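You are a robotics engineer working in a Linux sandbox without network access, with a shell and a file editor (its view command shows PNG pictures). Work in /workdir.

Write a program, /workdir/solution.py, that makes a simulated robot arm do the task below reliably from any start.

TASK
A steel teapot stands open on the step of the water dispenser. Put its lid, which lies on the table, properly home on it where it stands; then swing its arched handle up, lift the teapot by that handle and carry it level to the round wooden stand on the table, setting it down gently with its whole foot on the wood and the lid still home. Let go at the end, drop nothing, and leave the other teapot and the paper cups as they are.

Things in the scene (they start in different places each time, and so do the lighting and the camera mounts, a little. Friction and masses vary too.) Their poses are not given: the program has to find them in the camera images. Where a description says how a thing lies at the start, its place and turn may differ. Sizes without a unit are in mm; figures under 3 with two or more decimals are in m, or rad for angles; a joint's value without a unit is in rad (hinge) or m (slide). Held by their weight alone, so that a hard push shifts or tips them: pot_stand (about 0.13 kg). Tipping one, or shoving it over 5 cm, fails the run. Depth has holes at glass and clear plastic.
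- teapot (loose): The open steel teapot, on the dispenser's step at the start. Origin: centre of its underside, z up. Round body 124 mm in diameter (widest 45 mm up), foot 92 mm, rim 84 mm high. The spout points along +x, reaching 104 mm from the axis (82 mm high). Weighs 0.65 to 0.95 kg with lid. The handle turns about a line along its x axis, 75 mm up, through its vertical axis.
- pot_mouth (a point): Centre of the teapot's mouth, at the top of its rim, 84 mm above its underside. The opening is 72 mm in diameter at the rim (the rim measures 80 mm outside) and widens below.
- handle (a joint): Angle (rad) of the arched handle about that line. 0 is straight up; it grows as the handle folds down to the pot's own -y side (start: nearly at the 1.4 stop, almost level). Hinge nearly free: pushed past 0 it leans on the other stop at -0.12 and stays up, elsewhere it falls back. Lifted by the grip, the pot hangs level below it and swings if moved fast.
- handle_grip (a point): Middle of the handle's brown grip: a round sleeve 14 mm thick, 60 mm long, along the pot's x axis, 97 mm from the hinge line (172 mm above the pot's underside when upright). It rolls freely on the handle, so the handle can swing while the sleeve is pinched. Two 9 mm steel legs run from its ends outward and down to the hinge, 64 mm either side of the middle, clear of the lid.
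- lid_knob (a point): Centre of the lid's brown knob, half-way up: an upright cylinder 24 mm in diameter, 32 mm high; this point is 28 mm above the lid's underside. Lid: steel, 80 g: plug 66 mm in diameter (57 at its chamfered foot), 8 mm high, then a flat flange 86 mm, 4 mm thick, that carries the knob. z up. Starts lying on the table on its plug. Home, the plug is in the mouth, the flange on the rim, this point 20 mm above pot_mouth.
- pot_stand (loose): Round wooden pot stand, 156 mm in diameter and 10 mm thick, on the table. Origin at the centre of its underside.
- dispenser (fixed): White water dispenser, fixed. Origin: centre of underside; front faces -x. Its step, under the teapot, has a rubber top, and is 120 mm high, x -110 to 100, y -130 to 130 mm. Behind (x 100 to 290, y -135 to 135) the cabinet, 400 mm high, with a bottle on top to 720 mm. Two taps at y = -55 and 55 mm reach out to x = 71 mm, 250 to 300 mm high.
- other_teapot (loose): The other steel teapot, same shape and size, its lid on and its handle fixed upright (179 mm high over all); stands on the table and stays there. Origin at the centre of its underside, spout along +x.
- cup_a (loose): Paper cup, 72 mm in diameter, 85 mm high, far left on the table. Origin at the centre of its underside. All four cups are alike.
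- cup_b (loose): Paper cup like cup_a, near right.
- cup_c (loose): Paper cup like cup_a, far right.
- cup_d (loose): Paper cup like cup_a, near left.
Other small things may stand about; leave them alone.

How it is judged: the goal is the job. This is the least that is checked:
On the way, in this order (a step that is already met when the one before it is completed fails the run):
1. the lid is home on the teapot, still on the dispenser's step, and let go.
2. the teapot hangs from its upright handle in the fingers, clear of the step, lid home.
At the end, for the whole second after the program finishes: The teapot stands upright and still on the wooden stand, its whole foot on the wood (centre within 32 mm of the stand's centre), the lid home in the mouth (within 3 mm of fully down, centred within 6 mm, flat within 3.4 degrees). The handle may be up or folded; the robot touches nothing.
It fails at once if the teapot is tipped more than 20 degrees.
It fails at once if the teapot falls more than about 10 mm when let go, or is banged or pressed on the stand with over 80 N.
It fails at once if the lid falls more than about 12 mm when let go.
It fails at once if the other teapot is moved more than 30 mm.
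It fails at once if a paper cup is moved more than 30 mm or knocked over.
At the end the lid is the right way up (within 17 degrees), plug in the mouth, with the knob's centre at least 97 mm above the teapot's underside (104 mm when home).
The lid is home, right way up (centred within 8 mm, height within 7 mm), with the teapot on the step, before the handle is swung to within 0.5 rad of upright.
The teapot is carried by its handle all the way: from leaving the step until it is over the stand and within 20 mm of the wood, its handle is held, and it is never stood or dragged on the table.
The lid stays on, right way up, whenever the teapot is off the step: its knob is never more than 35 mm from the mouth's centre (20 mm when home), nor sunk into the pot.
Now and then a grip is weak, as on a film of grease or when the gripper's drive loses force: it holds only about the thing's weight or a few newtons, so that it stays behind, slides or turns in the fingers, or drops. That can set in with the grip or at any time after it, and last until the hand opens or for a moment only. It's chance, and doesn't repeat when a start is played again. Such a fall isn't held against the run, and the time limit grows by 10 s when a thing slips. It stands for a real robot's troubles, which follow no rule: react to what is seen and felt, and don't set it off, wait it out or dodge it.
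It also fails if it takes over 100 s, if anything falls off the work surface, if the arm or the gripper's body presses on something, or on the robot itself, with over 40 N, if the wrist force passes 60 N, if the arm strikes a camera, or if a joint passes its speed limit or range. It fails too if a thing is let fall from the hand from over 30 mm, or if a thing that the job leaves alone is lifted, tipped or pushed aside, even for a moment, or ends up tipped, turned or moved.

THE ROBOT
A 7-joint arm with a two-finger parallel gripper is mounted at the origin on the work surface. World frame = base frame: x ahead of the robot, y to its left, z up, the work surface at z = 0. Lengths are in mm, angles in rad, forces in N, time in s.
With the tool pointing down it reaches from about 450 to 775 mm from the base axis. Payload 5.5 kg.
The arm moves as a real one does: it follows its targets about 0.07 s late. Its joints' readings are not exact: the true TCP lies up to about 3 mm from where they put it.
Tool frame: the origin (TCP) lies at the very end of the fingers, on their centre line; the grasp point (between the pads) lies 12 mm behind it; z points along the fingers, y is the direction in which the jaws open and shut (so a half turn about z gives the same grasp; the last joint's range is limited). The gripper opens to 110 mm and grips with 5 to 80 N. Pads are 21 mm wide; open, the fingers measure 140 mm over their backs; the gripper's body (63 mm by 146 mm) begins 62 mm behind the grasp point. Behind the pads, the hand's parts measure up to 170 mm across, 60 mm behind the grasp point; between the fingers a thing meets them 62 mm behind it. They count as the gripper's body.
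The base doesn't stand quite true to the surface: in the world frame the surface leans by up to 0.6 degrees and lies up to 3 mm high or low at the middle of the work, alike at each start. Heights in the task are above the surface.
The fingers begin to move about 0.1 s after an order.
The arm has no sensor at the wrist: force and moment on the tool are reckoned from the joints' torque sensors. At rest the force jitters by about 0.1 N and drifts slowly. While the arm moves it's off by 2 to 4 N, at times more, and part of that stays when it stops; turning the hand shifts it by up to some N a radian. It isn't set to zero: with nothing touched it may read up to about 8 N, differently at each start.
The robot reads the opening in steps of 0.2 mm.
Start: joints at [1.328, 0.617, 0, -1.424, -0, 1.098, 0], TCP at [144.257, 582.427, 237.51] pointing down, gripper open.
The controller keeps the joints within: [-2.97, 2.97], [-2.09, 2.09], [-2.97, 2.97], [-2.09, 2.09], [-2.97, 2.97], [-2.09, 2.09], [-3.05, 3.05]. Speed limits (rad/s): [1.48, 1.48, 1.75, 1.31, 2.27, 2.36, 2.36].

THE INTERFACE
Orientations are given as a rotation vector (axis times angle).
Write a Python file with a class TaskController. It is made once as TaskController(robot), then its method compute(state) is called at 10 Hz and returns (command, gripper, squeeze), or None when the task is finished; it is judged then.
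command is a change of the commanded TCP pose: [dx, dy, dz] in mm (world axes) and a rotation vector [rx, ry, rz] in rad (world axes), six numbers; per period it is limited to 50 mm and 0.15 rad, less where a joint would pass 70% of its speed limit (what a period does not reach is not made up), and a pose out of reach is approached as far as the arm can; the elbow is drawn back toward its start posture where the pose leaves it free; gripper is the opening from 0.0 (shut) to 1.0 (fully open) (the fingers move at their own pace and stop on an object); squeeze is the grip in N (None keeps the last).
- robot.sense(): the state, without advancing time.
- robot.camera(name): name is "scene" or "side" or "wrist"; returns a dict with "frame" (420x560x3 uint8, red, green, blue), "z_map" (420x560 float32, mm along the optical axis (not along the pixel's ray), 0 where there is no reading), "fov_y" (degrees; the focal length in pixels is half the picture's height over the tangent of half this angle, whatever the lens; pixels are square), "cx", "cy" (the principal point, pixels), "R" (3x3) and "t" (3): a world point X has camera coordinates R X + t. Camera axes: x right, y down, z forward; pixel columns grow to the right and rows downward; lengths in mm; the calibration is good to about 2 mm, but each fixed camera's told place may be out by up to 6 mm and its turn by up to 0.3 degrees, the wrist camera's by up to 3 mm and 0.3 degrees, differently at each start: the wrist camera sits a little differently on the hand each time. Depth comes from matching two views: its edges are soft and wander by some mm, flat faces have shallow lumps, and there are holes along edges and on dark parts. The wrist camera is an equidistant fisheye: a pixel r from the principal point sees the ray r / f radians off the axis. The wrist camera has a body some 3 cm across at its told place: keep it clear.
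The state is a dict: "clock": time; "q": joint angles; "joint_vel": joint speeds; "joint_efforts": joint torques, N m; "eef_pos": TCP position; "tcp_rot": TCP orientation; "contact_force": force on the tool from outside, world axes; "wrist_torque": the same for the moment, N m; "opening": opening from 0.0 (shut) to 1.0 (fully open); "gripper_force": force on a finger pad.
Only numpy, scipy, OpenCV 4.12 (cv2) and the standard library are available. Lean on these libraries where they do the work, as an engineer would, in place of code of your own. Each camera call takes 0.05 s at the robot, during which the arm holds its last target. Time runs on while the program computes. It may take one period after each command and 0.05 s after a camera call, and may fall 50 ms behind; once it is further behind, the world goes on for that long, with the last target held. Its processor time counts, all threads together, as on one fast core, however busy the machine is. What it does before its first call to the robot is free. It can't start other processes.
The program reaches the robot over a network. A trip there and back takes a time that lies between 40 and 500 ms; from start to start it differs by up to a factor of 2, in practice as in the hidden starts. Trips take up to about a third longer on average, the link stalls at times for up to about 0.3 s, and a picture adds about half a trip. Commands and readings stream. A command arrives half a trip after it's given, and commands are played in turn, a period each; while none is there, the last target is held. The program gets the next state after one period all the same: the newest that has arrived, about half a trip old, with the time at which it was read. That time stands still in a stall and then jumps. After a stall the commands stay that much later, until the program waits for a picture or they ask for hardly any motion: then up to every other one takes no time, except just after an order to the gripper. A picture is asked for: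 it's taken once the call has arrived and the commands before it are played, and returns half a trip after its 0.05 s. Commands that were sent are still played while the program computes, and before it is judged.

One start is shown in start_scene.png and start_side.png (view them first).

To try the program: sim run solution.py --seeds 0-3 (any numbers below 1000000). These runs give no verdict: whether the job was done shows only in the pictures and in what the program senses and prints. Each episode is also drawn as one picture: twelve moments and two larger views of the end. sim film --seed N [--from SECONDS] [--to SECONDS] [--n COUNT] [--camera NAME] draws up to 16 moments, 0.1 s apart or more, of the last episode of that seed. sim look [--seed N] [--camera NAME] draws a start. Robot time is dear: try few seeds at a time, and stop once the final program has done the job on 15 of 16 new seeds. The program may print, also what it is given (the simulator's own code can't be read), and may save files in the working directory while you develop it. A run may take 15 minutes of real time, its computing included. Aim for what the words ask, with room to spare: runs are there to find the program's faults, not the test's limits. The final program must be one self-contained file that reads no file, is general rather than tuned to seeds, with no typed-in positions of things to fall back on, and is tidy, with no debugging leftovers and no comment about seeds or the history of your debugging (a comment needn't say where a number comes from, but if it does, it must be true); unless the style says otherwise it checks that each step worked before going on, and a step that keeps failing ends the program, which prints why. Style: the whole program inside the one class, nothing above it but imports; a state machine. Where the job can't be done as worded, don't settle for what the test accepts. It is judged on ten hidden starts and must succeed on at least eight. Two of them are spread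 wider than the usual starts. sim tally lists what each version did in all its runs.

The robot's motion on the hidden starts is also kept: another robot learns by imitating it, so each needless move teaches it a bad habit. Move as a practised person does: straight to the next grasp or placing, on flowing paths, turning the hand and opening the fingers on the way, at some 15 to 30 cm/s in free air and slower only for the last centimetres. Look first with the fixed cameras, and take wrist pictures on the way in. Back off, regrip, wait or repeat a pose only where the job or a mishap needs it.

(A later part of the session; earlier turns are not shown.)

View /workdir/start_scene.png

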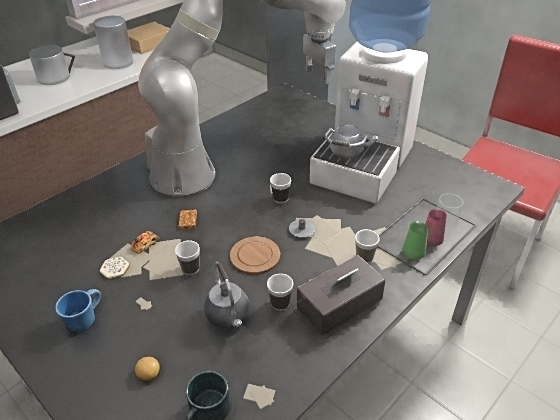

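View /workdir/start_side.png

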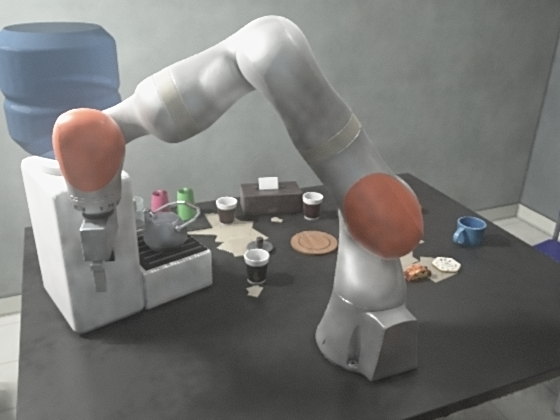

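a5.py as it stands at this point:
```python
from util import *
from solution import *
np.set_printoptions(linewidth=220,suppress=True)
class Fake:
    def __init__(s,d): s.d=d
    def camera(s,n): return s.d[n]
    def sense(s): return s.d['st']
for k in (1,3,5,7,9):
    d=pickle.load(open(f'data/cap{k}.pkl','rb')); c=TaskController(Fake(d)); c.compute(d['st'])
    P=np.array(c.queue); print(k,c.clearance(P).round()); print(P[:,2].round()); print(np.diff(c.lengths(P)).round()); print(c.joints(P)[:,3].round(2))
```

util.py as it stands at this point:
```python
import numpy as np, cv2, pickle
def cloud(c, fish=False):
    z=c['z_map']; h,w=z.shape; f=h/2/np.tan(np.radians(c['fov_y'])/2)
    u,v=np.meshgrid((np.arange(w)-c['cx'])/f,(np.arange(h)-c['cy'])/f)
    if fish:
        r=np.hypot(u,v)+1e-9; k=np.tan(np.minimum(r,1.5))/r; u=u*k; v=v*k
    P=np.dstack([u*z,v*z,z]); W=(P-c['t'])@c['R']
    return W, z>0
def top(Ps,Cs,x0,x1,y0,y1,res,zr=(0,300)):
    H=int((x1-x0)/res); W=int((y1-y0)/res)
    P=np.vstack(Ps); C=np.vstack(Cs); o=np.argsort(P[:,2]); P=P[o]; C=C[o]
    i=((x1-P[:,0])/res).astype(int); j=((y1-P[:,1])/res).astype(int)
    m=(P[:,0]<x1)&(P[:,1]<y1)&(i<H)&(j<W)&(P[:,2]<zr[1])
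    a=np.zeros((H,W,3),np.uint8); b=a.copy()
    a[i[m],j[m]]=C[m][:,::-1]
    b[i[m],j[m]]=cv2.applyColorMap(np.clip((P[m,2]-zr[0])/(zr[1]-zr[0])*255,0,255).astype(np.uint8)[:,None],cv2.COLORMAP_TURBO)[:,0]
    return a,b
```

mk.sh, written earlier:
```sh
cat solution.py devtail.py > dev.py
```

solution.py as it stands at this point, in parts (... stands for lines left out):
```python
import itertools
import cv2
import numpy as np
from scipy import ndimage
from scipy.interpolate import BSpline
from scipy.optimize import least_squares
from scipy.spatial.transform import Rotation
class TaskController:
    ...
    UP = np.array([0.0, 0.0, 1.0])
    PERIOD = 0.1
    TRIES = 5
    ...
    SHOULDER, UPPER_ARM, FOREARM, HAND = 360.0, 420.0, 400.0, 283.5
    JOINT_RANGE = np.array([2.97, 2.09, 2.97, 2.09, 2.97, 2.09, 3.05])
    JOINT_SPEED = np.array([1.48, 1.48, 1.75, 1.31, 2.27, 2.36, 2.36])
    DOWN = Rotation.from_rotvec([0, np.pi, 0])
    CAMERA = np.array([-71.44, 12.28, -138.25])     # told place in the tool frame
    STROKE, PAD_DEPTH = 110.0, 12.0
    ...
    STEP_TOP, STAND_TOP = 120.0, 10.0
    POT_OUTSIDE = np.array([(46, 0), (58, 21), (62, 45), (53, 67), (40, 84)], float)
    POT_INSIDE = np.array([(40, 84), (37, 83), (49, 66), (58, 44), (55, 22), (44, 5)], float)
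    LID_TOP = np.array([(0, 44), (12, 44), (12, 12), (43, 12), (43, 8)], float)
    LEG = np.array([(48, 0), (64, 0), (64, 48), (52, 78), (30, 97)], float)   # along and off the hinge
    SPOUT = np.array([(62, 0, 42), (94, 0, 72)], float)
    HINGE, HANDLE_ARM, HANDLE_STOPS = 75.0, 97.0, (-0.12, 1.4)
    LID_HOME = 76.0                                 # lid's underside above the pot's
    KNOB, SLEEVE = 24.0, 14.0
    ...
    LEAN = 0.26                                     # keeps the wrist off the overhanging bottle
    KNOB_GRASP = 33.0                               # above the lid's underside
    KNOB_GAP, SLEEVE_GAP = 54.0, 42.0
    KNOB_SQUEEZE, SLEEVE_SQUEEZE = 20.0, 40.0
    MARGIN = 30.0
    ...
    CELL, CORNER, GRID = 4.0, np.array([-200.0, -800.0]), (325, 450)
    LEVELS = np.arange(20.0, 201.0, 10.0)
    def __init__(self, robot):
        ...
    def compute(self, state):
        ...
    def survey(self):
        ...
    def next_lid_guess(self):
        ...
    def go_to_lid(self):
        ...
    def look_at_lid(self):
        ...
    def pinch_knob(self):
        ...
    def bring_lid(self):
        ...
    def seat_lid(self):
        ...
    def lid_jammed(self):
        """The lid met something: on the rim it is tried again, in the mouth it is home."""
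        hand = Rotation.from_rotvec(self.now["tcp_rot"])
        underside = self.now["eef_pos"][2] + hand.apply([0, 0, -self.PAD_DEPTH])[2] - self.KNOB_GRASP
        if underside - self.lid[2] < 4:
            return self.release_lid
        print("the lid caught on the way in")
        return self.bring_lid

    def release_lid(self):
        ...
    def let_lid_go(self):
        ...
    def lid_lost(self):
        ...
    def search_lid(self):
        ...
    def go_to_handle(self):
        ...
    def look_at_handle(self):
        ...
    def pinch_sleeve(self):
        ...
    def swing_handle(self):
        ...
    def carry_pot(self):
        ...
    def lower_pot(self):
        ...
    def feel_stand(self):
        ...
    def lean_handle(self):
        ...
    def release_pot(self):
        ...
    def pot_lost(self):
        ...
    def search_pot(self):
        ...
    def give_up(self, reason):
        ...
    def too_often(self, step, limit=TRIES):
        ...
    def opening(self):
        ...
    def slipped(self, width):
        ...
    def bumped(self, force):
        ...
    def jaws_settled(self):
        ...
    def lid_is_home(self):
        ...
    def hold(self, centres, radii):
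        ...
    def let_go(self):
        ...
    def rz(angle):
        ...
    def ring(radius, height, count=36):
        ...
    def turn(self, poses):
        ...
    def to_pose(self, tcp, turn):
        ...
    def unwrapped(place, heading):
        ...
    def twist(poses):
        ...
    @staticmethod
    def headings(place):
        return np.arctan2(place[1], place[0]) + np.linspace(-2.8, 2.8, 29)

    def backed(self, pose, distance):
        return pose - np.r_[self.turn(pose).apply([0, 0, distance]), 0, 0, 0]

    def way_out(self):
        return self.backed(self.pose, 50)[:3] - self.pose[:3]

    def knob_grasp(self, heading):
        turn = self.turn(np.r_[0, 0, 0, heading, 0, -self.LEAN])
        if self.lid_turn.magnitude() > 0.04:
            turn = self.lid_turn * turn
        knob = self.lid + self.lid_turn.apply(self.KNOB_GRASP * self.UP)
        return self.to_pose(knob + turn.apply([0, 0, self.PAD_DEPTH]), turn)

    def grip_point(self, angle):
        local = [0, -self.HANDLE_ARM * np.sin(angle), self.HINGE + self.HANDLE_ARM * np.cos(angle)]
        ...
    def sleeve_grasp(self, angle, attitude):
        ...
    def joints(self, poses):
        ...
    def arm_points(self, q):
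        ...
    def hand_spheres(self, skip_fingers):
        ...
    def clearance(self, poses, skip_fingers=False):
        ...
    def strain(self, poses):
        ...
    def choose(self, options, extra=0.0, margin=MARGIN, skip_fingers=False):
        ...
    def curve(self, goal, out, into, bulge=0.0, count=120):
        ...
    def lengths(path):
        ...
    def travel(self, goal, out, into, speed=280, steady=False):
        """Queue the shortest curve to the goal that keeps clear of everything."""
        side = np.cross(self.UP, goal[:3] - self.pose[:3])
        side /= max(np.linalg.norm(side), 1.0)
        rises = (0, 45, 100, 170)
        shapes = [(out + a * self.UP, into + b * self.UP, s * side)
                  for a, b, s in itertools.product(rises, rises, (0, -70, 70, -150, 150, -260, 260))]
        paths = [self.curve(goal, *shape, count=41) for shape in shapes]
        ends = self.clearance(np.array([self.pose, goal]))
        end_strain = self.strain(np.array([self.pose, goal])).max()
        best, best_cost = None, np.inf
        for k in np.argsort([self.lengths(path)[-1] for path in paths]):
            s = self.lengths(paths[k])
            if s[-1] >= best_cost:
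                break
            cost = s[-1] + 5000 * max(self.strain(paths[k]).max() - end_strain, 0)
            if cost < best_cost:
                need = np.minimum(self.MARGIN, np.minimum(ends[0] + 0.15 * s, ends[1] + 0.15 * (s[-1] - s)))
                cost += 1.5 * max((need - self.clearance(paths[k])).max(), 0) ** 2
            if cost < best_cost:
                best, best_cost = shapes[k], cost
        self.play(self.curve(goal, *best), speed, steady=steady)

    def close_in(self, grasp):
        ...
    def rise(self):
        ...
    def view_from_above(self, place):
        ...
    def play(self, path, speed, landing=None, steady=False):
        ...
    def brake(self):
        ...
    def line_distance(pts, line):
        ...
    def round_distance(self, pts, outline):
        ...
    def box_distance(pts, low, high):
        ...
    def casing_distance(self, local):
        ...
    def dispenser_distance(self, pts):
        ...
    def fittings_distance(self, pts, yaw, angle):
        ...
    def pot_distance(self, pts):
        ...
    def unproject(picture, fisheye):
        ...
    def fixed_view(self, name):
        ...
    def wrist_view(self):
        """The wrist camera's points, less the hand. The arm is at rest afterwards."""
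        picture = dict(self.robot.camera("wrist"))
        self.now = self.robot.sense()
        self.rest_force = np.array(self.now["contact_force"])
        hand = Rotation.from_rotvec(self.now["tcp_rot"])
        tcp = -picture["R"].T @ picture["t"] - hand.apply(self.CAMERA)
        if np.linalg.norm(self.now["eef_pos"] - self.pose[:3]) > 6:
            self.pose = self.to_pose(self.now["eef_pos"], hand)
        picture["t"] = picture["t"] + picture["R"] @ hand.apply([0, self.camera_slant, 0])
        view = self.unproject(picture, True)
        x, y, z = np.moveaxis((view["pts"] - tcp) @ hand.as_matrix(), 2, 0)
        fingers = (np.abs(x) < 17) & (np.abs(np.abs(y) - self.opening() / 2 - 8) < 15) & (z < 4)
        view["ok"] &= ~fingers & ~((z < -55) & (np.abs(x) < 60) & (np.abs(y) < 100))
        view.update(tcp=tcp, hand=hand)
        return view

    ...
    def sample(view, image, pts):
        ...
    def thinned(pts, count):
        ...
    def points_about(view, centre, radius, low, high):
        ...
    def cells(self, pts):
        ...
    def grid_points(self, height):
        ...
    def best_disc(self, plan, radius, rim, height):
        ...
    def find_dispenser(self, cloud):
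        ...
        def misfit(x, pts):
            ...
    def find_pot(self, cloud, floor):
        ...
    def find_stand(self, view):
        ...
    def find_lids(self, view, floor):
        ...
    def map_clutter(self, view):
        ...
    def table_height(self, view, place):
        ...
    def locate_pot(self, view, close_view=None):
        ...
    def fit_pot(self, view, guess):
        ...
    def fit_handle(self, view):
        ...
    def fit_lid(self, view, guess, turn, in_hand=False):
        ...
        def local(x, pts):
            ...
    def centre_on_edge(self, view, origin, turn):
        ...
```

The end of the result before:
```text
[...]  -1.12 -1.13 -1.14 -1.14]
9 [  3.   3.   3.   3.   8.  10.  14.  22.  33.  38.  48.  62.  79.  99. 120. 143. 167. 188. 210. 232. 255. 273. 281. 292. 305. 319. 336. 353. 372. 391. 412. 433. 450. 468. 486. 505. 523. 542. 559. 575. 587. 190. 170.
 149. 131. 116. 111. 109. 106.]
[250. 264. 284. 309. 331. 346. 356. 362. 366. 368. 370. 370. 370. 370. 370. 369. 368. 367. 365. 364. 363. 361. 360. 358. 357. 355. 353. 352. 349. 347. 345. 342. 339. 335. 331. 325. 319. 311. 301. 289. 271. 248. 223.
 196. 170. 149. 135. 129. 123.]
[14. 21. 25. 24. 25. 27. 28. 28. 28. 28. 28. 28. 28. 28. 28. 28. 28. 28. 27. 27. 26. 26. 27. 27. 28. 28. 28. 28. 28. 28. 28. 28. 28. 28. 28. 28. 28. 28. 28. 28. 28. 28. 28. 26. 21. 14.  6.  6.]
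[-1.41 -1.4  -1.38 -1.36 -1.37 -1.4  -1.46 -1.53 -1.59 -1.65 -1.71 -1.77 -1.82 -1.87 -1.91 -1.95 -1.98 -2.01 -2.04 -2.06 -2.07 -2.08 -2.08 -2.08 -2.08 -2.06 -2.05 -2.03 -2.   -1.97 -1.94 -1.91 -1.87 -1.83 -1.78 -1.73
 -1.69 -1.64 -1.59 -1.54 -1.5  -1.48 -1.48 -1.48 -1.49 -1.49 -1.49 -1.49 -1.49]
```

```bash
cd /workdir; python3 - <<'E'
s=open('solution.py').read()
s=s.replace('''    def way_out(self):
        return self.backed(self.pose, 50)[:3] - self.pose[:3]
''','''    def way_out(self):
        """How to leave: back along the fingers from over the pot, else away from what is near."""
        if np.hypot(*(self.pose[:3] - self.pot)[:2]) < 150 or self.pose[2] < 120:
            return self.backed(self.pose, 50)[:3] - self.pose[:3]
        room = self.clearance(self.pose + np.c_[np.vstack([np.zeros(3), 20 * np.eye(3)]), np.zeros((4, 3))])
        return 3 * (room[1:] - room[0]) if room[0] < 2 * self.MARGIN else np.zeros(3)
''')
s=s.replace('''        rises = (0, 45, 100, 170)
        shapes = [(out + a * self.UP, into + b * self.UP, s * side)
                  for a, b, s in itertools.product(rises, rises, (0, -70, 70, -150, 150, -260, 260))]
''','''        shapes = [(out + a * self.UP, into + b * self.UP, arch * self.UP + swerve * side)
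                  for a, b, arch, swerve in itertools.product((0, 50, 120), (0, 45, 100, 170), (0, 70, 150),
                                                              (0, -60, 60, -130, 130, -220, 220))]
''')
s=s.replace('''        hand = Rotation.from_rotvec(self.now["tcp_rot"])
        tcp = -picture["R"].T @ picture["t"] - hand.apply(self.CAMERA)
        if np.linalg.norm(self.now["eef_pos"] - self.pose[:3]) > 6:
            self.pose = self.to_pose(self.now["eef_pos"], hand)
''','''        if np.abs(self.now["joint_vel"]).max() < 0.015:
            self.pose = self.to_pose(self.now["eef_pos"], Rotation.from_rotvec(self.now["tcp_rot"]))
        hand = self.turn(self.pose)
        tcp = -picture["R"].T @ picture["t"] - hand.apply(self.CAMERA)
''')
open('solution.py','w').write(s)
E
OMP_NUM_THREADS=1 python3 a5.py | grep -A1 -E "^[0-9]"; sh mk.sh; sim run dev.py --seeds 0-1
```

```text
1 [ 60.  70.  73.  70.  68.  68.  49.  37.  34.  36.  38.  40.  42.  43.  45.  50.  60.  74. 185. 200. 217. 236. 255. 276. 298.  87.  79.  65.  54.  48.  44.  47.  56.  64.  77.  86.  83.  75.  72.  70.]
[238. 238. 240. 242. 245. 248. 251. 254. 256. 258. 260. 262. 264. 265. 266. 267. 267. 267. 266. 265. 263. 261. 258. 255. 252. 248. 244. 239. 234. 228. 222. 215. 207. 197. 184. 168. 150. 135. 128. 123.]
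--
3 [ 31.  44.  52.  55.  51.  46.  39.  33.  26.  31.  35.  29.  29.  42.  64.  89. 116. 117. 119. 126. 129. 122. 114. 103.  95.  94.  97.  99.  94.  92.  90.]
[238. 238. 239. 240. 243. 245. 247. 248. 249. 250. 250. 249. 248. 246. 244. 241. 237. 232. 226. 220. 214. 206. 198. 190. 181. 170. 159. 147. 135. 127. 123.]
--
5 [147. 142. 133. 122. 110.  97.  85.  79.  80.  88. 101. 115.  84.  69.  56.  45.  36.  30.  27.  30.  38.  47.  49.  42.  39.  38.  37.]
[239. 242. 246. 250. 255. 258. 262. 264. 266. 267. 267. 265. 263. 260. 255. 250. 243. 236. 227. 216. 203. 187. 169. 149. 135. 127. 123.]
--
7 [11. 18. 26. 31. 29. 20. 14. 18. 20. 15.  7.  3.  1.  2.  6. 12. 10.  6. 16. 34. 53. 68. 78. 69. 61. 52. 42. 32. 22. 12. 11. 23. 38. 53. 61. 57. 55. 54. 54.]
[248. 261. 280. 301. 317. 329. 337. 343. 346. 348. 349. 348. 347. 345. 342. 339. 335. 331. 326. 321. 315. 307. 300. 292. 283. 274. 264. 254. 244. 234. 224. 213. 202. 187. 168. 149. 135. 128. 123.]
--
9 [ 12.  23.  33.  37.  36.  33.  33.  48.  48.  53.  62.  76.  92. 111. 130. 149. 171. 195. 219. 239. 247. 258. 270. 284. 300. 316. 334. 352. 372. 387. 403. 419. 436. 453. 472. 100. 110. 125. 142. 139. 127. 118. 108.
 108. 106.]
seed 0: ran (24.74 s, 0.57 s of it while the program computed)
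  peaks (forces smoothed over 0.04 s; joint_speed as a share of its limit): {'wrist_N': 13.85, 'joint_speed': 0.5}
  printed:
    0.0 ->look_at_lid cpu=0.33 F=[ 2.   2.4 -3.9] w=110.0 g=0 n=40 clr=34 to [ 455. -207.  123.] [ 0.41  0.   -0.26]
       lid (array([1.6, 4.3, 2.1]), array([0., 0.]))
    4.4 ->pinch_knob cpu=0.16 F=[ 5.1 -1.1 -4.7] w=53.9 g=0 n=9 clr=52 to [ 487. -203.   23.] [ 0.41 -0.   -0.26]
    6.2 ->seat_lid cpu=0.09 F=[ 4.3  1.1 -3. ] w=23.5 g=20 n=29 clr=28 to [357. 351. 270.] [ 1.5   0.   -0.26]
       lid (array([ 1.3, -0.1, -0.1]), array([0.1, 0.2]))
       pot True [371.  444.3 120.4] [  6.4 -11.    0.4]
       handle True 314.8 1.396
    9.2 ->release_lid cpu=0.19 F=[-0.2  3.8 -3.4] w=23.5 g=20 n=14 clr=-7 to [370. 448. 218.] [ 1.5  -0.   -0.26]
    11.3 ->look_at_handle cpu=0.07 F=[-0.8  2.8 -3.6] w=33.7 g=0 n=14 clr=3 to [303. 377. 273.] [2.35 0.   0.  ]
       pot True [371.9 445.4 122.4] [0.9 1.1 1.9]
       handle True 314.5 1.4
       lid (array([-0.8, -0.8, -0.5]), array([-0.4, -0.2]))
    12.8 ->pinch_sleeve cpu=0.13 F=[-1.4  1.3 -4. ] w=42.1 g=0 n=8 clr=9 to [304. 378. 200.] [2.35 0.   0.  ]
    14.5 ->carry_pot cpu=0.00 F=[ 0.4  4.  -5.2] w=13.1 g=40 n=11 clr=-1 to [372. 445. 280.] [2.35 0.   0.  ]
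    15.7 ->lower_pot cpu=0.05 F=[-1.5 -2.6  5.1] w=13.1 g=40 n=34 clr=5 to [572.   1. 203.] [1.4 0.  0. ]
       pot True [570.1   2.2  44.5] [-1.8  1.  -0.5]
    19.2 ->feel_stand cpu=0.10 F=[  0.9   3.4 -10.9] w=13.1 g=40 n=8 clr=79 to [572.   1. 173.] [1.4 0.  0. ]
    21.4 ->release_pot cpu=0.00 F=[ 1.2  3.  -2.3] w=13.1 g=40 
    22.1 ->search_pot cpu=0.00 F=[-0.1  3.3 -3.8] w=39.5 g=0 n=6 clr=8 to [580.  -0. 240.] [1.4 0.  0. ]
       pot True [571.2   1.4  13.1] [-0.4 -6.1 13.1]
       handle True 260.8 -0.089
       lid (array([-0.4,  0.6,  0.5]), array([-0.4, -0. ]))
    done: the teapot stands on the stand with its lid home
    22.8 ->None cpu=0.25 F=[ 0.2  3.1 -5.9] w=42.1 g=0 
    id 18261_55 slant -1.5 shift [ 8. -7.  0.]
seed 1: ran (23.85 s, 0.64 s of it while the program computed)
  peaks (forces smoothed over 0.04 s; joint_speed as a share of its limit): {'wrist_N': 10.03, 'joint_speed': 0.44}
  printed:
    0.0 ->look_at_lid cpu=0.40 F=[-0.1 -3.4 -1. ] w=110.0 g=0 n=32 clr=38 to [686.  71. 123.] [ 0.31  0.   -0.26]
       lid (array([3.5, 2. , 1.6]), array([ 0. , -0.2]))
    3.8 ->pinch_knob cpu=0.12 F=[-1.7 -3.5 -1.5] w=53.9 g=0 n=9 clr=18 to [706.  82.  23.] [ 0.31  0.   -0.26]
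    5.5 ->seat_lid cpu=0.12 F=[-2.9 -3.6  0.2] w=23.5 g=20 n=22 clr=23 to [450. 331. 270.] [ 0.87  0.   -0.26]
       lid (array([-1.2,  1. ,  0.2]), array([-0., -0.]))
       pot True [506.7 412.4 120.4] [-10.7   0.5   0.4]
       handle True 340.8 1.4
    7.8 ->release_lid cpu=0.21 F=[-2.4 -4.4 -2.1] w=23.5 g=20 n=14 clr=-8 to [510. 414. 218.] [ 0.87 -0.   -0.26]
    10.1 ->look_at_handle cpu=0.06 F=[-2.1 -4.2 -0.9] w=39.9 g=0 n=17 clr=3 to [486. 301. 268.] [-0.34  0.28  0.28]
       pot True [507.8 412.6 121.3] [1.1 0.2 0.9]
       handle True 340.5 1.4
       lid (array([ 0.1,  0.6, -0.1]), array([ 0.3, -0.2]))
    11.9 ->pinch_sleeve cpu=0.19 F=[-3.2 -1.8 -1.7] w=42.1 g=0 n=8 clr=9 to [473. 327. 200.] [-0.34  0.28  0.28]
    13.6 ->carry_pot cpu=0.00 F=[-2.3  0.1  0.1] w=13.1 g=40 n=11 clr=-4 to [505. 417. 280.] [-0.34  0.28  0.28]
    14.8 ->lower_pot cpu=0.05 F=[-0.9 -4.8  4.2] w=13.1 g=40 n=43 clr=4 to [ 530. -237.  204.] [-1.43  0.28  0.28]
       pot True [ 528.3 -239.9   44.9] [ 1.4  1.1 -0.1]
    19.2 ->feel_stand cpu=0.09 F=[-4.4  0.6 -9.5] w=13.1 g=40 n=9 clr=56 to [ 530. -236.  170.] [-1.43  0.28  0.28]
    20.7 ->release_pot cpu=0.00 F=[-5.1 -0.1 -2.8] w=13.1 g=40 
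    21.4 ->search_pot cpu=0.00 F=[-5.7  0.6 -1. ] w=38.4 g=0 n=6 clr=8 to [ 522. -257.  234.] [-1.43  0.28  0.28]
       pot True [ 526.9 -240.    11.3] [ 0.7  7.  11.3]
       handle True 277.6 -0.085
       lid (array([ 0.7, -0. , -0.5]), array([-0. , -0.4]))
    done: the teapot stands on the stand with its lid home
    22.1 ->None cpu=0.17 F=[-5.6  1.1 -0.4] w=42.1 g=0 
    id 18261_2 slant 1.6 shift [-5.  3.  0.]
seed 0 drawn, picture: /workdir/pics/film_17_0.png
seed 1 drawn, picture: /workdir/pics/film_17_1.png
2 run
```

View /workdir/pics/film_17_0.png

```bash
cd /workdir; cat > show.py <<'E'
from util import *
import sys
rows=[]
for i in sys.argv[1:]:
    d=pickle.load(open(f'data/run{i}.pkl','rb'))
    ims=[cv2.putText(p[2]['frame'][:,:,::-1].copy(),f"{p[1]} {p[3]['clock']:.1f}",(5,410),0,.8,(0,0,255),2) for p in d['pics'] if p[0]=='wrist']
    while len(ims)%5: ims.append(ims[0]*0)
    rows+=[np.hstack(ims[k:k+5]) for k in range(0,len(ims),5)]
cv2.imwrite('m.png',cv2.resize(np.vstack(rows),None,fx=.7,fy=.7,interpolation=cv2.INTER_AREA))
E
cat > lg.py <<'E'
from util import *
import sys
d=pickle.load(open(f'data/run{sys.argv[1]}.pkl','rb'))
for n,st,p,g in d['log']:
    if float(sys.argv[2])<=st['clock']<=float(sys.argv[3]): print(f"{st['clock']:.2f} {n:14s}",p[:3].round(1),st['eef_pos'].round(1),st['contact_force'].round(1),round(st['opening']*110,1),round(st['gripper_force']))
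E
python3 show.py 18261_55 18261_2; python3 lg.py 18261_55 10 23
```

View /workdir/m.png

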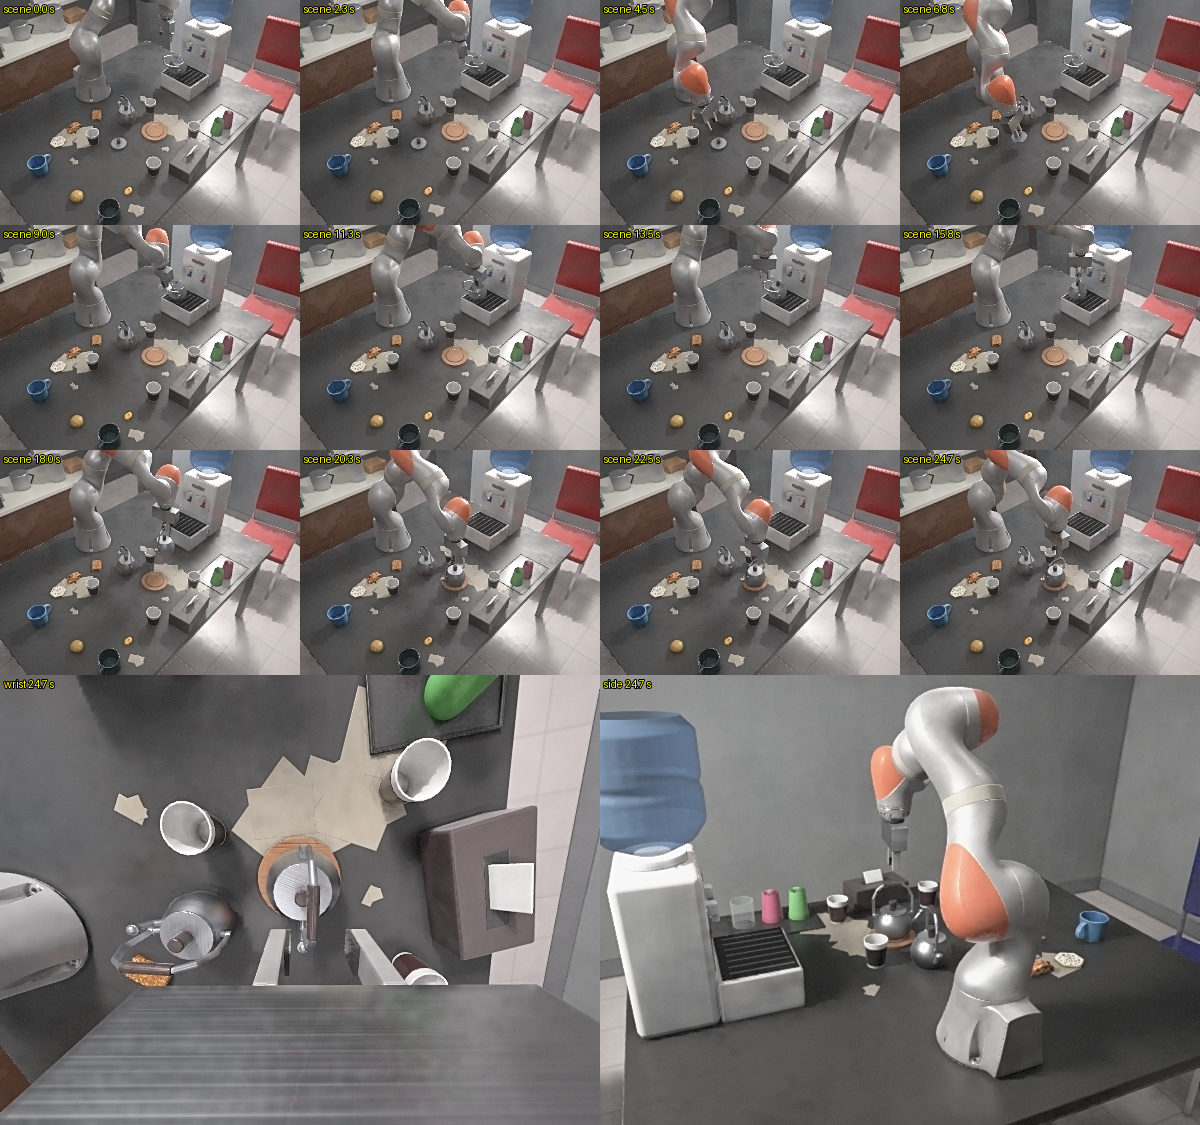

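```text
10.03 release_lid    [367.6 431.1 262. ] [360.1 374.4 268.5] [-0.4  0.8 -4.5] 23.5 20
10.13 release_lid    [369.2 442.4 254.5] [362.6 392.2 267.3] [ 1.7  0.9 -4.1] 23.5 20
10.24 release_lid    [369.7 446.5 243.9] [365.3 412.8 265.5] [ 0.5  3.3 -2.5] 23.5 20
10.33 release_lid    [369.8 447.3 235.7] [367.6 429.1 262.2] [ 1.1  4.2 -2.4] 23.5 20
10.44 release_lid    [369.9 447.5 229.8] [369.1 441.7 254.3] [ 0.5  5.2 -2.4] 23.5 20
10.53 release_lid    [369.9 447.5 225.6] [369.7 446.  245. ] [ 0.4  2.9 -3.8] 23.5 20
10.62 release_lid    [369.9 447.5 222.5] [369.8 447.1 237.2] [ 0.8  2.6 -3.1] 23.5 20
10.74 release_lid    [369.9 447.5 220.4] [369.9 447.4 229.9] [ 0.5  3.7 -3.5] 23.5 20
10.84 release_lid    [369.9 447.5 219.3] [369.9 447.4 225.7] [ 0.6  3.5 -2.1] 23.5 20
10.93 release_lid    [369.9 447.5 218.5] [369.9 447.4 223.1] [ 0.1  2.8 -4.3] 23.5 20
11.04 release_lid    [369.9 447.5 218.5] [369.9 447.4 220.5] [ 0.8  2.4 -3.3] 23.5 20
11.14 release_lid    [369.9 447.5 218.5] [369.9 447.5 219.3] [-0.9  2.2 -0.5] 23.5 20
11.24 release_lid    [369.9 447.5 218.5] [370.1 447.7 219. ] [-2.4 -0.2 11.5] 23.5 20
11.34 look_at_handle [369.8 446.9 221. ] [370.  447.6 218.7] [-0.8  2.8 -3.6] 33.7 0
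11.43 look_at_handle [369.6 444.8 228.6] [370.  447.5 218.5] [-0.3  2.9 -2.9] 40.6 0
11.53 look_at_handle [369.1 441.2 241.2] [369.9 447.4 218.7] [-0.1  3.5 -3.2] 41.9 0
11.64 look_at_handle [366.5 435.5 255.1] [369.9 446.6 221.5] [ 0.1  3.5 -4.9] 41.9 0
11.73 look_at_handle [362. 430. 262.] [369.6 444.8 228.2] [ 0.8  2.7 -6.4] 42.1 0
11.84 look_at_handle [356.1 423.9 266. ] [368.8 440.9 241.2] [ 1.2  2.2 -5.4] 42.1 0
11.93 look_at_handle [348.5 416.9 268.4] [367.  436.5 252.5] [ 1.4  3.  -1.6] 42.1 0
12.04 look_at_handle [340.2 409.6 269.6] [362.  430.  261.9] [ 0.9  3.9 -3.4] 42.1 0
12.14 look_at_handle [332.  402.3 270.4] [356.  423.8 265.9] [ 2.   2.8 -4. ] 42.1 0
12.24 look_at_handle [323.8 395.1 271.2] [348.6 416.9 268.3] [ 0.6  4.2 -2.7] 42.1 0
12.33 look_at_handle [316.4 388.6 272. ] [341.1 410.2 269.5] [ 0.8  2.9 -2.5] 42.1 0
12.43 look_at_handle [310.6 383.5 272.5] [332.8 402.9 270.3] [ 1.4  4.5 -4.5] 42.1 0
12.54 look_at_handle [306.5 379.9 272.9] [324.  395.2 271.2] [-0.8  2.6 -3.4] 42.1 0
12.63 look_at_handle [304.  377.8 273.2] [317.2 389.3 271.9] [-2.2  2.7 -3.6] 42.1 0
12.74 look_at_handle [303.2 377.  273.3] [310.8 383.7 272.6] [-1.3  3.5 -4.1] 42.1 0
12.82 pinch_sleeve   [303.3 377.1 270.8] [307.3 380.6 272.9] [-1.4  1.3 -4. ] 42.1 0
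13.27 pinch_sleeve   [303.4 377.4 263.2] [303.3 377.  273.3] [-1.1  2.1 -4.2] 42.1 0
13.37 pinch_sleeve   [303.6 377.9 250.6] [303.3 377.  272.8] [-1.7  2.  -3.1] 42.1 0
13.47 pinch_sleeve   [303.7 378.3 234.6] [303.4 377.2 269.3] [-3.4  1.3 -2.4] 42.1 0
13.56 pinch_sleeve   [303.8 378.3 222.3] [303.5 377.5 261.8] [-2.7  0.4 -2.1] 42.1 0
13.64 pinch_sleeve   [303.8 378.4 213.4] [303.7 377.9 251.5] [-3.3  0.6 -2.2] 42.1 0
13.77 pinch_sleeve   [303.8 378.4 206.9] [303.8 378.2 232.8] [-2.7  1.4 -4.9] 42.1 0
13.87 pinch_sleeve   [303.8 378.4 202.2] [303.7 378.3 220.9] [-4.1  2.7 -3.8] 42.1 0
13.96 pinch_sleeve   [303.8 378.4 199.9] [303.8 378.3 213.3] [-4.   2.2 -2.7] 42.1 0
14.05 pinch_sleeve   [303.8 378.4 199.9] [303.8 378.3 207.5] [-2.6  2.1 -3.5] 42.1 0
14.15 pinch_sleeve   [303.8 378.4 199.9] [303.8 378.3 202.7] [-2.6  1.9 -4.2] 42.1 0
14.26 pinch_sleeve   [303.8 378.4 199.9] [303.7 378.3 200.1] [-3.3  1.9 -3.5] 42.1 0
14.36 pinch_sleeve   [303.8 378.4 199.9] [303.8 378.3 199.8] [-3.1  1.4 -3.1] 30.4 0
14.46 carry_pot      [304.1 378.7 202.6] [303.9 378.5 199.9] [ 0.4  4.  -5.2] 13.1 40
14.54 carry_pot      [305.6 380.1 210.7] [304.  378.5 199.9] [-0.2  3.2 -4.4] 13.1 40
14.67 carry_pot      [308.9 383.4 223.3] [304.  378.5 200.3] [ 0.2  4.3 -5.8] 13.1 40
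14.76 carry_pot      [313.8 388.2 236. ] [304.4 378.9 203.1] [-0.2  2.9 -9.5] 13.1 40
14.86 carry_pot      [320.  394.3 247.5] [305.9 380.4 211.1] [-1.4  2.3 -8.7] 13.1 40
14.96 carry_pot      [327.4 401.6 257.5] [309.2 383.6 223.2] [-1.7  3.  -8.4] 13.1 40
15.07 carry_pot      [335.7 409.8 266. ] [314.6 388.9 236.7] [-1.4  2.1 -8.4] 13.1 40
15.16 carry_pot      [344.8 418.8 272.6] [320.3 394.5 247.2] [-1.9 -0.1 -8.9] 13.1 40
15.25 carry_pot      [354.6 428.3 277.3] [326.9 400.9 256.5] [-2.6 -0.8 -7. ] 13.1 40
15.36 carry_pot      [364.  437.6 279.7] [335.8 409.7 265.7] [-4.6 -3.2 -2.9] 13.1 40
15.47 carry_pot      [369.9 443.4 280.3] [345.7 419.4 272.9] [-5.7 -3.8  1.3] 13.1 40
15.56 carry_pot      [371.9 445.4 280.4] [354.7 428.1 277.3] [-2.6 -4.7  4.5] 13.1 40
15.67 lower_pot      [371.9 445.4 280.9] [364.5 437.7 280. ] [-1.5 -2.6  5.1] 13.1 40
15.77 lower_pot      [371.9 445.4 282.6] [370.2 443.2 280.7] [-0.9 -1.9  6.5] 13.1 40
15.85 lower_pot      [371.9 445.3 286. ] [372.  445.1 280.8] [-2.  -2.2  6.7] 13.1 40
15.95 lower_pot      [372.1 445.  291.4] [372.2 445.3 281.1] [-3.   0.4 -5.9] 13.1 40
16.06 lower_pot      [373.2 442.5 299.1] [371.8 445.2 282.4] [ -3.5   1.5 -13.7] 13.1 40
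16.15 lower_pot      [376.9 434.3 305.5] [371.8 445.1 285.4] [ -3.    1.2 -15.1] 13.1 40
16.26 lower_pot      [382.7 421.3 307.7] [372.1 444.6 291.2] [ -4.2   2.2 -13.9] 13.1 40
16.36 lower_pot      [389.7 405.8 307.6] [373.3 441.8 298.6] [ -4.3   4.4 -13.3] 13.1 40
16.40 lower_pot      [397.5 388.6 306.3] [374.6 439.  301.4] [ -4.1   3.1 -13.4] 13.1 40
16.57 lower_pot      [405.8 370.1 304.1] [382.5 422.2 307.3] [ -0.5  -1.1 -11.4] 13.1 40
16.67 lower_pot      [414.5 350.9 301.5] [386.7 412.3 307.3] [ -3.9   5.1 -12.4] 13.1 40
16.75 lower_pot      [423.2 331.4 298.4] [392.8 398.8 306.7] [ -3.8   3.9 -12.1] 13.1 40
16.87 lower_pot      [432.  312.  295.2] [402.3 377.8 304.7] [ -1.2   1.1 -10.7] 13.1 40
16.97 lower_pot      [440.7 292.6 291.8] [410.8 358.9 302.3] [ -3.2   4.6 -11.3] 13.1 40
17.05 lower_pot      [449.5 273.2 288.4] [418.1 342.7 299.9] [ -1.8   3.7 -11.4] 13.1 40
17.16 lower_pot      [458.2 253.8 284.8] [427.6 321.6 296.5] [ -2.    2.9 -12.3] 13.1 40
17.27 lower_pot      [466.9 234.4 281.2] [437.  300.7 293. ] [ -1.4   3.2 -12.3] 13.1 40
17.35 lower_pot      [475.6 215.  277.6] [444.3 284.5 290.1] [ -1.2   3.3 -10.5] 13.1 40
17.47 lower_pot      [484.4 195.6 274. ] [454.5 261.8 286. ] [ -1.6   2.8 -12.4] 13.1 40
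17.56 lower_pot      [493.1 176.3 270.4] [462.5 244.1 282.8] [ -2.4   3.5 -13.5] 13.1 40
17.67 lower_pot      [501.8 156.9 266.7] [472.  223.1 278.9] [ -1.8   4.1 -11.4] 13.1 40
17.77 lower_pot      [510.5 137.6 263. ] [480.7 203.7 275.3] [ -1.5   3.8 -12.6] 13.1 40
17.87 lower_pot      [519.2 118.2 259.1] [489.4 184.4 271.7] [ -1.1   3.  -12. ] 13.1 40
17.95 lower_pot      [527.9  98.9 255. ] [496.7 168.3 268.6] [ -1.    4.1 -10.7] 13.1 40
18.04 lower_pot      [536.6  79.7 250.7] [504.6 150.5 265.2] [  0.8   4.8 -11.7] 13.1 40
18.16 lower_pot      [545.   60.9 246.2] [514.8 128.  260.8] [ -0.7   4.9 -12.6] 13.1 40
18.27 lower_pot      [553.   43.3 241.3] [524.2 107.1 256.5] [  0.9   4.3 -12.4] 13.1 40
18.37 lower_pot      [560.   27.7 236.2] [532.9  87.8 252.2] [ -0.6   3.6 -10.6] 13.1 40
18.46 lower_pot      [565.8  14.7 230.3] [540.7  70.4 248.2] [  1.3   3.7 -11.1] 13.1 40
18.57 lower_pot      [569.9   5.7 223.1] [549.6  50.7 243.1] [  1.6   4.6 -11.3] 13.1 40
18.67 lower_pot      [571.5   2.1 214.9] [557.   34.2 238.1] [  0.1   4.1 -12.5] 13.1 40
18.76 lower_pot      [571.9   1.3 208.8] [562.8  21.2 233. ] [  1.5   4.3 -10.7] 13.1 40
18.86 lower_pot      [571.9   1.2 205.2] [567.8  10.2 226.5] [  1.3   2.8 -10.5] 13.1 40
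18.95 lower_pot      [571.9   1.2 203.6] [570.5   4.  219.4] [  1.6   1.5 -11.5] 13.1 40
19.05 lower_pot      [571.9   1.2 203. ] [571.5   1.6 212.1] [  2.9   2.3 -11.7] 13.1 40
19.16 feel_stand     [571.7   1.2 199.9] [571.7   1.2 206.7] [  0.9   3.4 -10.9] 13.1 40
19.62 feel_stand     [571.7   1.2 192.5] [571.7   1.2 202.7] [  1.3   3.1 -11.1] 13.1 40
19.73 feel_stand     [571.7   1.2 186.1] [571.8   1.3 202.4] [ 1.5  3.2 -9.2] 13.1 40
19.82 feel_stand     [571.7   1.2 181.6] [571.9   1.2 199.5] [ 1.1  2.2 -9.3] 13.1 40
19.92 feel_stand     [571.7   1.2 178.4] [571.8   1.2 193.3] [  1.7   2.2 -10.3] 13.1 40
20.01 feel_stand     [571.7   1.2 176.1] [571.7   1.2 187.3] [  1.1   3.4 -12.1] 13.1 40
20.12 feel_stand     [571.7   1.2 174.4] [571.7   1.2 181.7] [  0.9   3.1 -10.5] 13.1 40
20.22 feel_stand     [571.7   1.2 173.3] [571.7   1.2 178.7] [  0.6   2.  -11.3] 13.1 40
20.32 feel_stand     [571.7   1.2 172.7] [571.7   1.2 176.3] [  1.6   2.4 -10.3] 13.1 40
20.43 feel_stand     [571.7   1.2 172.7] [571.7   1.2 174.5] [  2.5   2.1 -11.3] 13.1 40
20.52 feel_stand     [571.7   1.2 172.7] [571.7   1.2 173.4] [  2.2   2.6 -11.1] 13.1 40
20.62 feel_stand     [571.7   1.2 172.7] [571.7   1.2 172.8] [  2.4   3.  -11.2] 13.1 40
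20.71 feel_stand     [571.7   1.2 172.4] [571.7   1.2 172.7] [  2.6   3.1 -11.2] 13.1 40
20.82 feel_stand     [571.7   1.2 172.1] [571.7   1.2 172.7] [  2.4   3.  -10.8] 13.1 40
20.92 feel_stand     [571.7   1.2 171.8] [571.7   1.2 172.7] [  2.2   3.1 -11. ] 13.1 40
21.02 feel_stand     [571.7   1.2 171.5] [571.7   1.2 172.4] [  2.1   3.4 -10.5] 13.1 40
21.12 feel_stand     [571.7   1.2 171.2] [571.7   1.2 172.1] [  1.6   3.  -10.5] 13.1 40
21.21 feel_stand     [571.7   1.2 170.9] [571.7   1.2 171.8] [ 1.4  3.3 -9.6] 13.1 40
21.32 feel_stand     [571.7   1.2 170.6] [571.7   1.2 171.5] [ 0.6  3.7 -8.6] 13.1 40
21.42 release_pot    [574.    0.8 170.5] [571.9   1.1 171.4] [ 1.2  3.  -2.3] 13.1 40
21.52 release_pot    [5.775e+02 2.000e-01 1.703e+02] [572.    1.1 171.3] [0.8 3.3 2.2] 13.1 40
21.62 release_pot    [ 5.797e+02 -2.000e-01  1.702e+02] [572.4   1.1 171.2] [0.  1.9 5.8] 13.1 40
21.72 release_pot    [ 5.797e+02 -2.000e-01  1.702e+02] [574.3   0.7 171.1] [-0.5  1.4  6.2] 13.1 40
21.82 release_pot    [ 5.797e+02 -2.000e-01  1.702e+02] [5.779e+02 1.000e-01 1.710e+02] [0.5 1.5 6. ] 13.1 40
21.91 release_pot    [ 5.797e+02 -2.000e-01  1.702e+02] [ 5.798e+02 -2.000e-01  1.709e+02] [0.9 0.7 5.4] 13.1 40
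22.02 release_pot    [ 5.797e+02 -2.000e-01  1.702e+02] [ 5.801e+02 -3.000e-01  1.707e+02] [-0.1  3.3 -4.3] 22.2 0
22.12 search_pot     [ 5.797e+02 -2.000e-01  1.731e+02] [ 5.800e+02 -2.000e-01  1.705e+02] [-0.1  3.3 -3.8] 39.5 0
22.15 search_pot     [ 5.798e+02 -2.000e-01  1.817e+02] [ 5.800e+02 -2.000e-01  1.705e+02] [-0.1  3.3 -3.9] 40.8 0
22.15 search_pot     [ 5.798e+02 -2.000e-01  1.960e+02] [ 5.800e+02 -2.000e-01  1.705e+02] [-0.1  3.3 -3.9] 40.8 0
22.43 search_pot     [ 5.798e+02 -2.000e-01  2.145e+02] [ 5.800e+02 -2.000e-01  1.705e+02] [ 0.2  3.5 -3.9] 42.1 0
22.52 search_pot     [ 5.798e+02 -2.000e-01  2.288e+02] [ 5.799e+02 -2.000e-01  1.717e+02] [ 0.8  4.  -5. ] 42.1 0
22.62 search_pot     [ 5.798e+02 -2.000e-01  2.374e+02] [ 5.798e+02 -2.000e-01  1.769e+02] [ 0.8  3.2 -6.9] 42.1 0
22.73 search_pot     [ 5.798e+02 -2.000e-01  2.402e+02] [ 5.799e+02 -2.000e-01  1.890e+02] [ 0.5  2.8 -6.8] 42.1 0
Traceback (most recent call last):
  File "/workdir/lg.py", line 5, in <module>
    if float(sys.argv[2])<=st['clock']<=float(sys.argv[3]): print(f"{st['clock']:.2f} {n:14s}",p[:3].round(1),st['eef_pos'].round(1),st['contact_force'].round(1),round(st['opening']*110,1),round(st['gripper_force']))
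                                                                                      ^^^^^^^
TypeError: unsupported format string passed to NoneType.__format__
```

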